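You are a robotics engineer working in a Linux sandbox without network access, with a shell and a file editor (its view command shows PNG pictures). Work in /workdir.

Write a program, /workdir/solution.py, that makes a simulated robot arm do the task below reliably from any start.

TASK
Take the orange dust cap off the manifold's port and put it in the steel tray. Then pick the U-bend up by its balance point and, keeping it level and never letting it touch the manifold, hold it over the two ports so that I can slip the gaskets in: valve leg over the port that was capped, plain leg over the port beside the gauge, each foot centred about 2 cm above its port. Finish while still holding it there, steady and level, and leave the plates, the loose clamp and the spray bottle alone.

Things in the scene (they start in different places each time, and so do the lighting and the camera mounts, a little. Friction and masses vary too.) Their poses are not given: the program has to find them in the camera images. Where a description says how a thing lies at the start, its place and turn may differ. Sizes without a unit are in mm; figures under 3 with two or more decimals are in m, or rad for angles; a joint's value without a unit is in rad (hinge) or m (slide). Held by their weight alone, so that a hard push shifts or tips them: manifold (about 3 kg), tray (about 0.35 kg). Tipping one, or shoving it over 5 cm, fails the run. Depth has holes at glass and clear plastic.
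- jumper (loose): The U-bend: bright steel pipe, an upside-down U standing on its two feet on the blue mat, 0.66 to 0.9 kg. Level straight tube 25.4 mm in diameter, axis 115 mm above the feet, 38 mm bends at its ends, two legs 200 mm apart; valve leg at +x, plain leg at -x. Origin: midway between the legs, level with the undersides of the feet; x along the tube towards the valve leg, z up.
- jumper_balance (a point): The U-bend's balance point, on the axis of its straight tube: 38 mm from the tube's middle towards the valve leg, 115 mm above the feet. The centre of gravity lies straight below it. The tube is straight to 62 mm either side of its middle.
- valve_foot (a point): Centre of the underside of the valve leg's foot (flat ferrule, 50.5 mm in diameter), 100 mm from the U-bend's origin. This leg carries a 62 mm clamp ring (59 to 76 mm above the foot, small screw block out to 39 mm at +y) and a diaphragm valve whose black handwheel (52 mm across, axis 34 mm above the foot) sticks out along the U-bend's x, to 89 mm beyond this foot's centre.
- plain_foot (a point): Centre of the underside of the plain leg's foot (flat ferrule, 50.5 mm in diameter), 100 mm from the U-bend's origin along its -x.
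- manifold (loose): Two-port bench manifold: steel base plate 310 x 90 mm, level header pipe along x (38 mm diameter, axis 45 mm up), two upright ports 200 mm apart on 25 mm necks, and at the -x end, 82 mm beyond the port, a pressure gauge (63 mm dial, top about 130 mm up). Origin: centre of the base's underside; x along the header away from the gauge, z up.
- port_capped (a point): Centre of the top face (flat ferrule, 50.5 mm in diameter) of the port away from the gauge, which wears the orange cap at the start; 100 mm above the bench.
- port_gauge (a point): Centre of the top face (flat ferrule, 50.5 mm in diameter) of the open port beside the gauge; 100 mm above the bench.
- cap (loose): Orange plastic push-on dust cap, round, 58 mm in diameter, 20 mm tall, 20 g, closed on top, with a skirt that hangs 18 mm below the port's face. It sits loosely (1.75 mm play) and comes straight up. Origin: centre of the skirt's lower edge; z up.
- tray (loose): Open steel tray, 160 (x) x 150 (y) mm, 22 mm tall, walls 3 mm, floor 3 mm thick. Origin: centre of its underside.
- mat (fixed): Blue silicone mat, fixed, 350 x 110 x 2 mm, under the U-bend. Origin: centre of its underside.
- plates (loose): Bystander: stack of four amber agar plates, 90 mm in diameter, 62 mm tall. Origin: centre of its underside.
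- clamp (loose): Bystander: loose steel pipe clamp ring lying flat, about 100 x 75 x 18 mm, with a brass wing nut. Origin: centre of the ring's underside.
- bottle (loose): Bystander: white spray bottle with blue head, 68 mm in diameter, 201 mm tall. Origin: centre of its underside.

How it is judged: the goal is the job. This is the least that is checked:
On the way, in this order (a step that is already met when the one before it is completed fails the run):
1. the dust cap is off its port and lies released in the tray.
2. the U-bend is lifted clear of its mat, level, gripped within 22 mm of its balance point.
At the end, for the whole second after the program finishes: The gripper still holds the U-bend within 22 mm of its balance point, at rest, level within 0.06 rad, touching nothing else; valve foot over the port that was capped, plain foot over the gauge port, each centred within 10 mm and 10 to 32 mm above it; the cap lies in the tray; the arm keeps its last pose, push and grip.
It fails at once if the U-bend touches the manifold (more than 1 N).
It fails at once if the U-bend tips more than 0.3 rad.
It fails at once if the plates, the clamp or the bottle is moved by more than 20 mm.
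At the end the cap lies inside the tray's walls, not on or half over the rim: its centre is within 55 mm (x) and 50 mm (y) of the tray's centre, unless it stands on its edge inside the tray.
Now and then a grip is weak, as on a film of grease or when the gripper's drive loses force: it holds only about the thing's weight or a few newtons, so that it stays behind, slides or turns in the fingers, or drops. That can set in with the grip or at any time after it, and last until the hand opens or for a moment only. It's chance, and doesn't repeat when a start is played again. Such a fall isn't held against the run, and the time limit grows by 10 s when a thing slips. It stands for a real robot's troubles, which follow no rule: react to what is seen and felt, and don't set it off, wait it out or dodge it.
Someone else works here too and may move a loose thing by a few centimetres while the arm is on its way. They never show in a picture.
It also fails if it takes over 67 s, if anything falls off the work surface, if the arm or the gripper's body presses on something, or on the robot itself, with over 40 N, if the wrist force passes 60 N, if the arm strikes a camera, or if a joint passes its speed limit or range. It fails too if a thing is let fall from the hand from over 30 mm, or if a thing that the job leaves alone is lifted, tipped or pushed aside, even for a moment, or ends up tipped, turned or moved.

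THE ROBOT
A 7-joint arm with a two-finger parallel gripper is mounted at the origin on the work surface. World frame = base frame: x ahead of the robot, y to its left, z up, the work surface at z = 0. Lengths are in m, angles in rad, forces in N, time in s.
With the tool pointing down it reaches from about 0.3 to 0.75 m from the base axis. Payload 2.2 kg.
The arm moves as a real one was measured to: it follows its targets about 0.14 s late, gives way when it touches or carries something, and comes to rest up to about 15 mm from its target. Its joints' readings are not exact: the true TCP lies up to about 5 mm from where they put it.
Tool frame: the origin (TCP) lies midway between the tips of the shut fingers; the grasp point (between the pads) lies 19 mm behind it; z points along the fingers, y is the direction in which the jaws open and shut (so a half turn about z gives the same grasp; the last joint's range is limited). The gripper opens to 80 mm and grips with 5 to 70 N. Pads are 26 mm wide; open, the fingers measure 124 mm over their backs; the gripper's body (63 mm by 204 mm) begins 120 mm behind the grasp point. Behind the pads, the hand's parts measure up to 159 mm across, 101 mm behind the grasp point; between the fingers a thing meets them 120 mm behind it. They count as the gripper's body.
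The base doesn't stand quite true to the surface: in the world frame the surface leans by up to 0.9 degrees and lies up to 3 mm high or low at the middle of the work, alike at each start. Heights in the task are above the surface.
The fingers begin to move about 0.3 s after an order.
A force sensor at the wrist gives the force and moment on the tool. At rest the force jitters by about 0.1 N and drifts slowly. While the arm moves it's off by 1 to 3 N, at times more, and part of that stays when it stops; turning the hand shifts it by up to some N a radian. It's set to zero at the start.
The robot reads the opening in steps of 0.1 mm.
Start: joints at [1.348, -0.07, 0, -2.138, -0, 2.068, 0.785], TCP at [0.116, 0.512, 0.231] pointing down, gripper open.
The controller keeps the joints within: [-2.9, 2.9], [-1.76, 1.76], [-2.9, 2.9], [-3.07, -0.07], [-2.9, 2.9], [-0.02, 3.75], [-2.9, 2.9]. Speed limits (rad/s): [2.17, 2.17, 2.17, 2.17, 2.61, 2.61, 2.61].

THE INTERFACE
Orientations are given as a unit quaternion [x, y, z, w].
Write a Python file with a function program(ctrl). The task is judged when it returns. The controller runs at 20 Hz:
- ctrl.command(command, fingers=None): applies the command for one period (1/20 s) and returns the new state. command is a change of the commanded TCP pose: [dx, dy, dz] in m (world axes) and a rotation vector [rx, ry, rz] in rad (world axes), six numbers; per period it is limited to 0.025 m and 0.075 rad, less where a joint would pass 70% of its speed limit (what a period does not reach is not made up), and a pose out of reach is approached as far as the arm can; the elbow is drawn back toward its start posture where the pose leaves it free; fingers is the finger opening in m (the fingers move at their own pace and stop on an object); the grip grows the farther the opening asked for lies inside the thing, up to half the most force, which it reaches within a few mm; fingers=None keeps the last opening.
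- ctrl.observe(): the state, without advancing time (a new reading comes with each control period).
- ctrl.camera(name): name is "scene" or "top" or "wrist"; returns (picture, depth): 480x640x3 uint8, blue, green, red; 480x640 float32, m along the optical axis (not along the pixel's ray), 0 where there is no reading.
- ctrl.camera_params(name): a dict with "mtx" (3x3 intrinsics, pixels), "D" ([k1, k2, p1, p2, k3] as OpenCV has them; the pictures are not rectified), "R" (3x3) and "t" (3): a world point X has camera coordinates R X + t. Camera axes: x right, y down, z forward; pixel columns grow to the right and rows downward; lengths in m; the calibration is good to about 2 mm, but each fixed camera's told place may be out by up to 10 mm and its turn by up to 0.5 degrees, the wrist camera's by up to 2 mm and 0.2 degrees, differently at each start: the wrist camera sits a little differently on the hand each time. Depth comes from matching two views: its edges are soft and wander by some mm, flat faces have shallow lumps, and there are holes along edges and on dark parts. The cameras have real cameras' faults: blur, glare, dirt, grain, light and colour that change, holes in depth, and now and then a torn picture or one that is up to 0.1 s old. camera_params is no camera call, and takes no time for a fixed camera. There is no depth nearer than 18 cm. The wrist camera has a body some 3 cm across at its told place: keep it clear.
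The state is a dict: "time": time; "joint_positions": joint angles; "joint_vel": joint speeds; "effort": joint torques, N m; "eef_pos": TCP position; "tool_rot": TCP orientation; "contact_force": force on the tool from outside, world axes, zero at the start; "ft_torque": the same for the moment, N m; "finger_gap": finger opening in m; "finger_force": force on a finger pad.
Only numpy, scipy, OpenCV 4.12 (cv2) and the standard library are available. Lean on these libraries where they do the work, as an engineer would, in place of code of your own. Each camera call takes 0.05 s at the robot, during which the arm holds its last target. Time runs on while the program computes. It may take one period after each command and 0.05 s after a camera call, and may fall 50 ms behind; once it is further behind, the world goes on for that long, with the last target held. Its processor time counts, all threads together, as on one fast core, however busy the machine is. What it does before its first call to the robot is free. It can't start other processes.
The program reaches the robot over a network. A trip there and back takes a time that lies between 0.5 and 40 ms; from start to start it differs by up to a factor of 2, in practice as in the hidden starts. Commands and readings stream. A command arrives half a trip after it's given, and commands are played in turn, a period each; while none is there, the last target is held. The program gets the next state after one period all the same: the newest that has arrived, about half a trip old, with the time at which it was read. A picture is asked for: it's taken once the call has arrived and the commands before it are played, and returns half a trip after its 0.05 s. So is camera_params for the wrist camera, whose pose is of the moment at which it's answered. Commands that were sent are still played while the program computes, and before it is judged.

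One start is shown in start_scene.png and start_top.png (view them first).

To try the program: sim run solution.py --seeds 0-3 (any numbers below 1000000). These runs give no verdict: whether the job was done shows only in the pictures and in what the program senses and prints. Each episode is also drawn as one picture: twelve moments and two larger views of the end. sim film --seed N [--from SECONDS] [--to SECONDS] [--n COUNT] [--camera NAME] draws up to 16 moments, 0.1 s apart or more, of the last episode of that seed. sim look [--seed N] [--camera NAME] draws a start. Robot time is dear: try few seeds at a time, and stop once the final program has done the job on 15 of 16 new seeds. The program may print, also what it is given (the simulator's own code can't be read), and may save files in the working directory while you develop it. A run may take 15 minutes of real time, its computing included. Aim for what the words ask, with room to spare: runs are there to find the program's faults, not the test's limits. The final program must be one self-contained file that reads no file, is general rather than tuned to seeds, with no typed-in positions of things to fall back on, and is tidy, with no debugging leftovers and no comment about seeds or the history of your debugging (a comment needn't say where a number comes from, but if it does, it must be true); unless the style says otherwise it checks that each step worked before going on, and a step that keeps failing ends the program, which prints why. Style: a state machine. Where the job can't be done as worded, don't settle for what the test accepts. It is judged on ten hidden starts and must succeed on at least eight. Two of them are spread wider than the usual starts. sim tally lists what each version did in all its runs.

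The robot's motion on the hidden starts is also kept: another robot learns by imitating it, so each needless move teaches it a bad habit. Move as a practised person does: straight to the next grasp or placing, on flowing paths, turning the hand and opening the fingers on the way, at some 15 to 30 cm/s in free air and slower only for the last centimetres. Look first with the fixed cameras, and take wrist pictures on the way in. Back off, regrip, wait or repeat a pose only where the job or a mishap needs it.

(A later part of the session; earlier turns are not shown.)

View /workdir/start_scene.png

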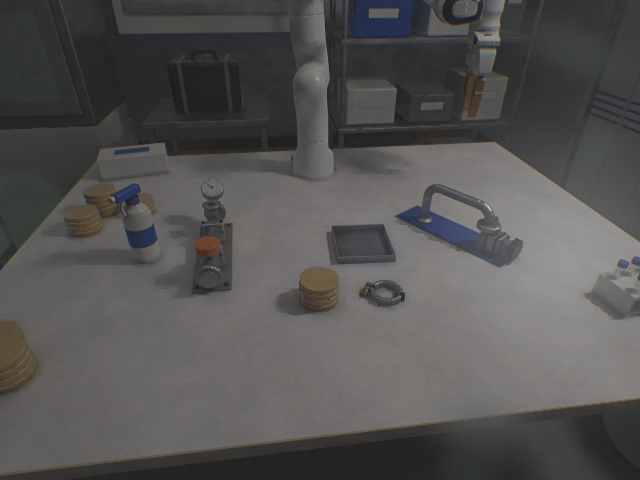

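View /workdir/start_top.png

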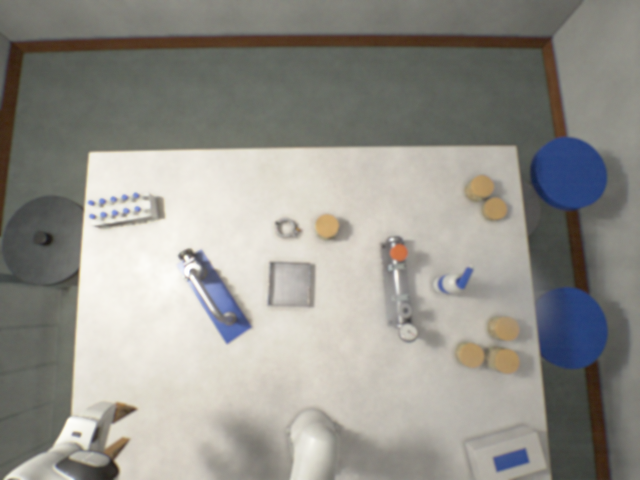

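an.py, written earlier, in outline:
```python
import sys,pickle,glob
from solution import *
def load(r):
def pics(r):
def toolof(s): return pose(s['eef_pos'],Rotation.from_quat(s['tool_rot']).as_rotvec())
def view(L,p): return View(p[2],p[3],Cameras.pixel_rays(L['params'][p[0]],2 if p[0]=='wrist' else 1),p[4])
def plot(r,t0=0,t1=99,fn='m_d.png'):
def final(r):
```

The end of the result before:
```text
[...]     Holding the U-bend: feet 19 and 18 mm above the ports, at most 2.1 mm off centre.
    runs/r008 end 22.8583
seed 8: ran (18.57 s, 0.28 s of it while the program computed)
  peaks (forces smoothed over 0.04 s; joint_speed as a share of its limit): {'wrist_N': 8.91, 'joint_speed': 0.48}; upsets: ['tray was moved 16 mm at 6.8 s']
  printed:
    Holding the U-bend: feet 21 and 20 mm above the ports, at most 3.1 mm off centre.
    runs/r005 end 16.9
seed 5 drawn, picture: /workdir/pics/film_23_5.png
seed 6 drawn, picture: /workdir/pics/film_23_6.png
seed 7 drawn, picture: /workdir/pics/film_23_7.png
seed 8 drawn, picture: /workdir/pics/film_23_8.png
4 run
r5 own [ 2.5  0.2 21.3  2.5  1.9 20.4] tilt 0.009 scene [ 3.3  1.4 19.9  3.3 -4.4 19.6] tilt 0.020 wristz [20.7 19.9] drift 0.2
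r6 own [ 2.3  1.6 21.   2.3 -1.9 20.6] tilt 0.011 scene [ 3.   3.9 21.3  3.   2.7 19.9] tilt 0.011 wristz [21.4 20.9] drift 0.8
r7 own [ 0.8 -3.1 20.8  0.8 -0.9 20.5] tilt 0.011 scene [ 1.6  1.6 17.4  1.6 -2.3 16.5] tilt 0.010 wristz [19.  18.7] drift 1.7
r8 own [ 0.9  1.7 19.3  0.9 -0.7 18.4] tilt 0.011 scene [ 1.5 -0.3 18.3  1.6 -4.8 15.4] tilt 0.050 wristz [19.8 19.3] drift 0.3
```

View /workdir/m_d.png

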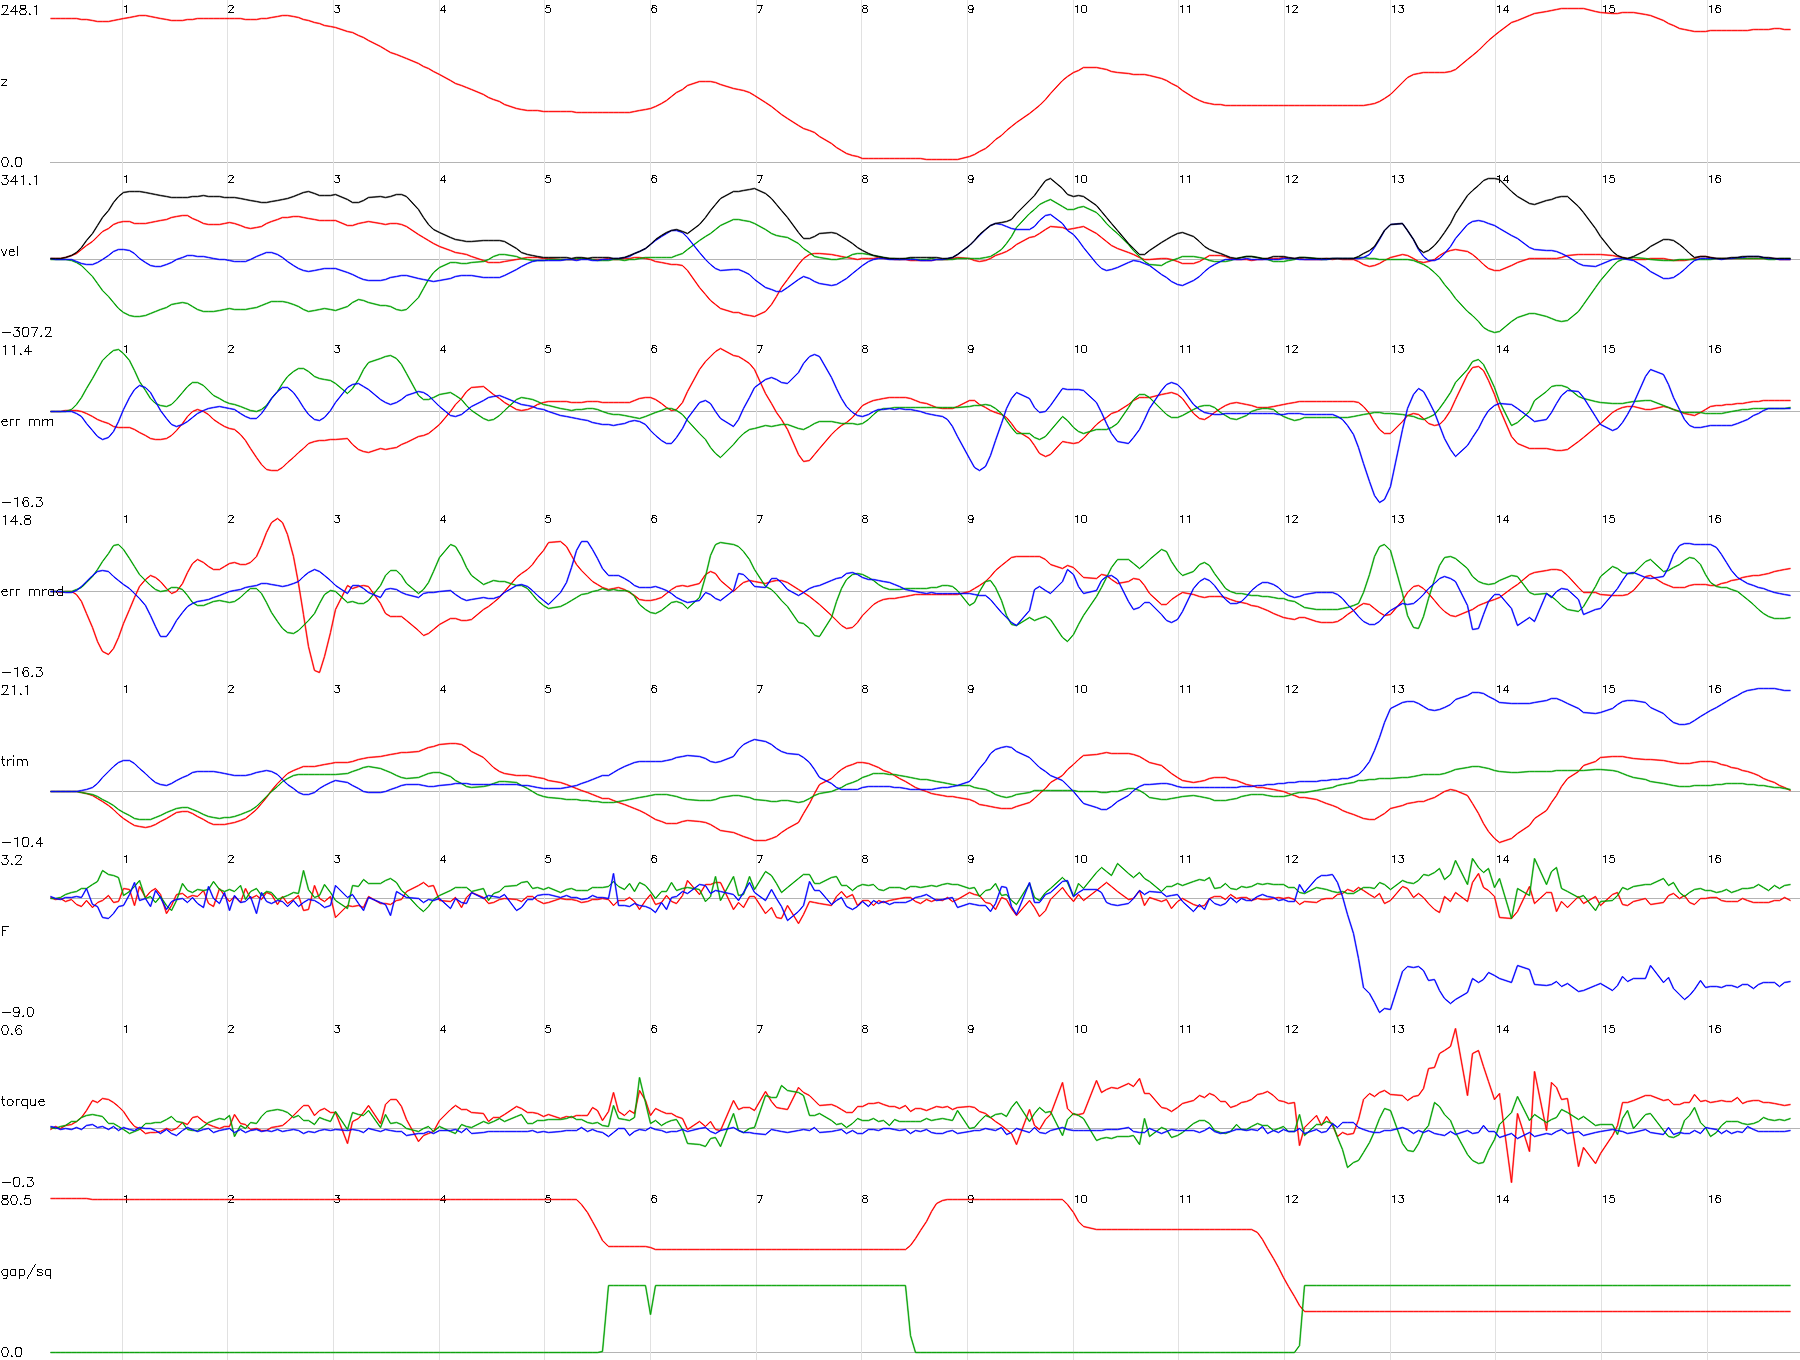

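```bash
cd /workdir; cat runs/r008/ev.txt; python3 - <<'E'
from an import *
np.set_printoptions(precision=1,suppress=True,linewidth=200)
for r,a,b in ((8,5.2,6.6),(5,5.4,6.3)):
  for l in load(r)['log']:
    s=l[0]
    if a<s['time']<b: print(round(s['time'],2),s['eef_pos']*1e3,round(s['finger_gap']*1e3,1),round(s['finger_force'],1),s['contact_force'])
E
sim film --seed 7 --from 5.4 --to 6.9 --n 12 --camera wrist
```

```text
 0.00 == survey
 0.22 == reach_cap
 3.42 sight M True  408.5 -305.1   -4.3 r[-0.009  0.009 -0.162] hand [ 424. -132.  213.] v [ 111. -237.  -48.]
 3.73 sight M True  407.5 -304.8   -3.8 r[-0.007  0.009 -0.161] hand [ 459. -198.  189.] v [ 121. -208.  -84.]
 4.05 sight M True  407.5 -304.8   -3.4 r[-0.005  0.008 -0.167] hand [ 488. -273.  164.] v [  87. -246.  -74.]
 4.37 sight M True  408.2 -304.2   -3.0 r[-0.007  0.009 -0.163] hand [ 507. -315.  135.] v [ 60. -79. -97.]
 4.67 sight M True  407.9 -303.9   -2.7 r[-0.008  0.009 -0.162] hand [ 511. -324.  110.] v [  6. -20. -77.]
 5.17 == grip_cap
 5.78 == carry_cap
 6.43 == find_cap
 7.91 == reach_cap
 8.22 sight M True  407.1 -304.3   -2.0 r[-0.007  0.01  -0.162] hand [ 509. -303.  161.] v [-14. -10. -25.]
 8.53 sight M True  407.8 -303.8   -1.5 r[-0.008  0.01  -0.163] hand [ 506. -322.  139.] v [ -1. -57. -88.]
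 8.84 sight M True  408.2 -303.9   -1.5 r[-0.009  0.01  -0.163] hand [ 508. -319.  108.] v [ 12.  27. -93.]
 9.29 == grip_cap
 9.90 == carry_cap
10.81 sight T True  556.5  -89.7   -5.8 r[-0.018 -0.007 -2.937] hand [ 518. -292.  134.] v [ 45. 125.  65.]
11.12 sight T True  557.2  -89.8   -5.6 r[-0.016 -0.007 -2.949] hand [ 532. -211.  117.] v [ 49. 283. -74.]
11.43 sight T True  557.7  -89.9   -5.8 r[-0.016 -0.013 -2.938] hand [ 545. -128.   98.] v [ 39. 249. -62.]
11.74 sight T True  557.3  -89.8   -5.6 r[-0.016 -0.015 -2.941] hand [551. -93.  66.] v [  21.   55. -128.]
12.05 sight T True  557.7  -89.3   -5.4 r[-0.018 -0.014 -2.941] hand [556. -90.  34.] v [ 26.  19. -88.]
12.55 == release_cap
13.00 == check_cap
13.41 == reach_bend
14.07 sight U True  583.4  104.0   -5.8 r[-0.013  0.008 -0.407] hand [568. -32.  79.] v [ 26. 243. 106.]
14.39 sight U True  561.6  138.2   -5.0 r[-0.012  0.007 -0.104] hand [589.  44. 133.] v [ 78. 230. 207.]
14.70 sight U True  577.1  171.8   -5.8 r[-0.016  0.008 -0.255] hand [600.  90. 157.] v [ 22. 127.  18.]
15.01 sight U True  575.7  174.4   -5.5 r[-0.017  0.007 -0.255] hand [612. 118. 142.] v [ 34. 103. -40.]
15.32 sight U True  581.0  174.7   -5.3 r[-0.018  0.007 -0.257] hand [610. 165. 151.] v [ -9. 131.  34.]
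15.64 sight U True  580.6  183.4   -5.3 r[-0.017  0.006 -0.254] hand [615. 163. 133.] v [ 29. -46. -88.]
15.95 sight U True  580.5  183.9   -5.3 r[-0.017  0.007 -0.257] hand [620. 169. 108.] v [ -3.  46. -56.]
16.26 sight U True  580.3  183.8   -5.2 r[-0.017  0.007 -0.253] hand [625. 166. 132.] v [ 12. -37. 118.]
16.57 sight U True  579.7  183.5   -5.2 r[-0.018  0.008 -0.255] hand [619. 176. 150.] v [-27.  50.  -5.]
16.89 sight U True  580.8  183.5   -5.5 r[-0.017  0.007 -0.256] hand [618. 173. 115.] v [  19.  -35. -135.]
17.29 == grip_bend
18.15 held True    0.1   -0.0   19.9 r[ 0.003 -0.001  0.002] gap 21.0 sq 35.0 F [-0.9 -0.1  1. ]
18.15 == lift_bend
18.96 held True    0.2    0.1   19.7 r[-0.001  0.006  0.002] gap 21.0 sq 35.0 F [-0.3 -0.8 -7.5]
18.96 == carry_bend
19.57 held True    0.2    0.2   19.7 r[ 0.005 -0.003  0.002] gap 21.0 sq 35.0 F [ 0.1  1.  -8.1]
20.19 held True   -0.1    0.1   19.7 r[0.003 0.003 0.002] gap 21.0 sq 35.0 F [-0.5  0.  -6.2]
20.55 sceneM True  407.8 -304.1   -1.7 r[-0.009  0.01  -0.175]
20.76 held True    0.3    0.2   19.9 r[0.001 0.    0.002] gap 21.0 sq 35.0 F [-0.2 -0.7 -5.8]
20.87 sceneM True  407.9 -303.8   -2.3 r[-0.009  0.01  -0.164]
21.18 sceneM True  407.1 -305.0   -2.7 r[-0.009  0.01  -0.156]
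21.34 held True    0.3    0.5   19.6 r[-0.002  0.005  0.002] gap 21.0 sq 35.0 F [-1.  -1.4 -6.4]
21.50 sceneM True  407.7 -304.2   -1.9 r[-0.009  0.01  -0.169]
21.81 sceneM True  407.5 -303.7   -2.6 r[-0.009  0.01  -0.168]
21.98 held True    0.3    0.6   19.6 r[-0.     0.004  0.002] gap 21.0 sq 35.0 F [-0.2 -0.7 -6.1]
22.13 sceneM True  407.6 -304.3   -2.0 r[-0.009  0.01  -0.165]
22.49 held True    0.1    0.6   19.6 r[-0.002  0.     0.002] gap 21.0 sq 35.0 F [-0.1 -0.6 -6.4]
22.49 == hold_bend
22.80 sceneM True  408.0 -304.6   -2.3 r[-0.009  0.01  -0.175]
22.86 held True    0.3    0.5   19.7 r[0.001 0.    0.002] gap 21.0 sq 35.0 F [ 0.1 -0.3 -6.5]
5.22 [ 508.6 -318.8   80.6] 80.0 0.0 [-0.3 -0.4  0.3]
5.33 [ 508.6 -319.8   80. ] 80.0 0.0 [-0.6 -0.7  0. ]
5.38 [ 508.7 -319.8   79.7] 80.0 0.0 [-0.4 -0.8 -0.1]
5.43 [ 508.8 -319.5   79.5] 80.0 0.0 [-0.2 -0.5 -0. ]
5.48 [ 509.  -319.    79.1] 80.0 0.0 [-0.2 -0.4 -0.2]
5.53 [ 509.2 -318.6   78.9] 77.8 0.0 [-0.3 -0.1  0.4]
5.58 [ 509.3 -318.2   78.5] 73.8 0.0 [-0.2 -0.  -0.3]
5.63 [ 509.5 -318.1   78.3] 69.2 0.0 [-0.2 -0.2 -0.1]
5.68 [ 509.4 -318.3   78.1] 64.3 0.0 [ 0.1 -0.4 -0.1]
5.73 [ 509.2 -318.7   77.8] 59.3 0.0 [-0.1 -0.2  0.4]
5.78 [ 508.9 -319.3   77.7] 55.4 35.0 [-0.1 -0.5  0.6]
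5.83 [ 508.8 -319.7   77.7] 55.4 35.0 [-0.3  0.   2. ]
5.88 [ 508.7 -320.    77.8] 55.4 35.0 [-0.1 -0.1 -0.1]
5.93 [ 508.4 -320.4   77.9] 54.2 35.5 [-0.4 -0.6 -0.5]
5.98 [ 508.3 -320.7   78.3] 56.6 5.9 [-0.3 -0.3 -0.3]
6.03 [ 508.6 -320.8   79.1] 57.4 2.6 [-0.4 -0.3 -0.4]
6.08 [ 509.1 -320.8   80.4] 56.9 2.2 [-0.1 -0.6 -0.6]
6.13 [ 509.7 -320.6   82.3] 56.3 2.2 [-0.2 -0.3 -0.6]
6.18 [ 509.9 -320.3   84.9] 56.3 2.3 [-0.  0. -1.]
6.23 [ 509.5 -319.8   88.1] 56.2 2.3 [-0.4  0.  -0.4]
6.28 [ 508.7 -319.1   92.2] 56.1 2.3 [-0.5 -0.6 -0.2]
6.33 [ 507.7 -318.5   96.9] 55.7 2.2 [-0.4 -0.7 -0.5]
6.38 [ 507.  -318.3  102.4] 51.2 0.0 [-0.2 -0.7 -0.4]
6.43 [ 506.7 -317.7  108.3] 47.9 0.0 [ 0.1 -0.5  0.3]
6.48 [ 506.9 -316.5  114.3] 46.6 0.0 [-0.8 -0.6  0.5]
6.53 [ 507.4 -314.6  120.6] 46.2 0.0 [-0.8 -0.8 -0. ]
6.58 [ 508.4 -312.1  126.8] 46.1 0.0 [-0.4 -0.7  0.7]
5.45 [ 618.7 -135.4   79.9] 68.4 0.0 [-0.1  0.9  0.2]
5.5 [ 618.7 -135.5   79.7] 63.4 0.0 [-0.   0.9  0.1]
5.55 [ 618.6 -135.8   79.4] 58.5 0.1 [0.  0.9 0.1]
5.6 [ 618.6 -136.1   79.4] 55.2 35.0 [-0.1  0.9  0. ]
5.65 [ 618.6 -136.3   79.3] 55.2 35.0 [-0.5  1.3  2. ]
5.7 [ 618.6 -136.4   79.4] 55.2 35.0 [-0.2  0.9 -0.5]
5.75 [ 618.6 -136.6   79.6] 55.2 35.0 [-0.1  0.7 -0.6]
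5.8 [ 618.7 -136.8   80. ] 55.2 35.0 [ 0.   1.2 -0.6]
5.85 [ 618.9 -137.    80.8] 55.2 35.0 [-0.2  0.6 -0.4]
5.9 [ 619.3 -137.1   82.2] 55.2 35.0 [-0.8  1.3 -0.6]
5.95 [ 619.5 -136.7   84.1] 55.2 35.0 [-0.2  1.  -0.7]
6.0 [ 619.5 -136.4   86.7] 54.4 19.5 [ 0.3  0.6 -0.8]
6.05 [ 619.2 -136.    90.2] 53.5 35.0 [-0.5  0.  -1.1]
6.1 [ 618.5 -135.7   94.6] 53.5 35.0 [-0.3  0.6 -0.3]
6.15 [ 617.5 -135.3   99.8] 53.5 35.0 [ 0.2  0.6 -0.9]
6.2 [ 616.4 -134.9  105.5] 53.5 35.0 [-0.2  1.2  0.1]
6.25 [ 615.4 -134.4  111.6] 53.5 35.0 [-0.4  0.6  0.1]
picture: /workdir/pics/part_0_7.png
```

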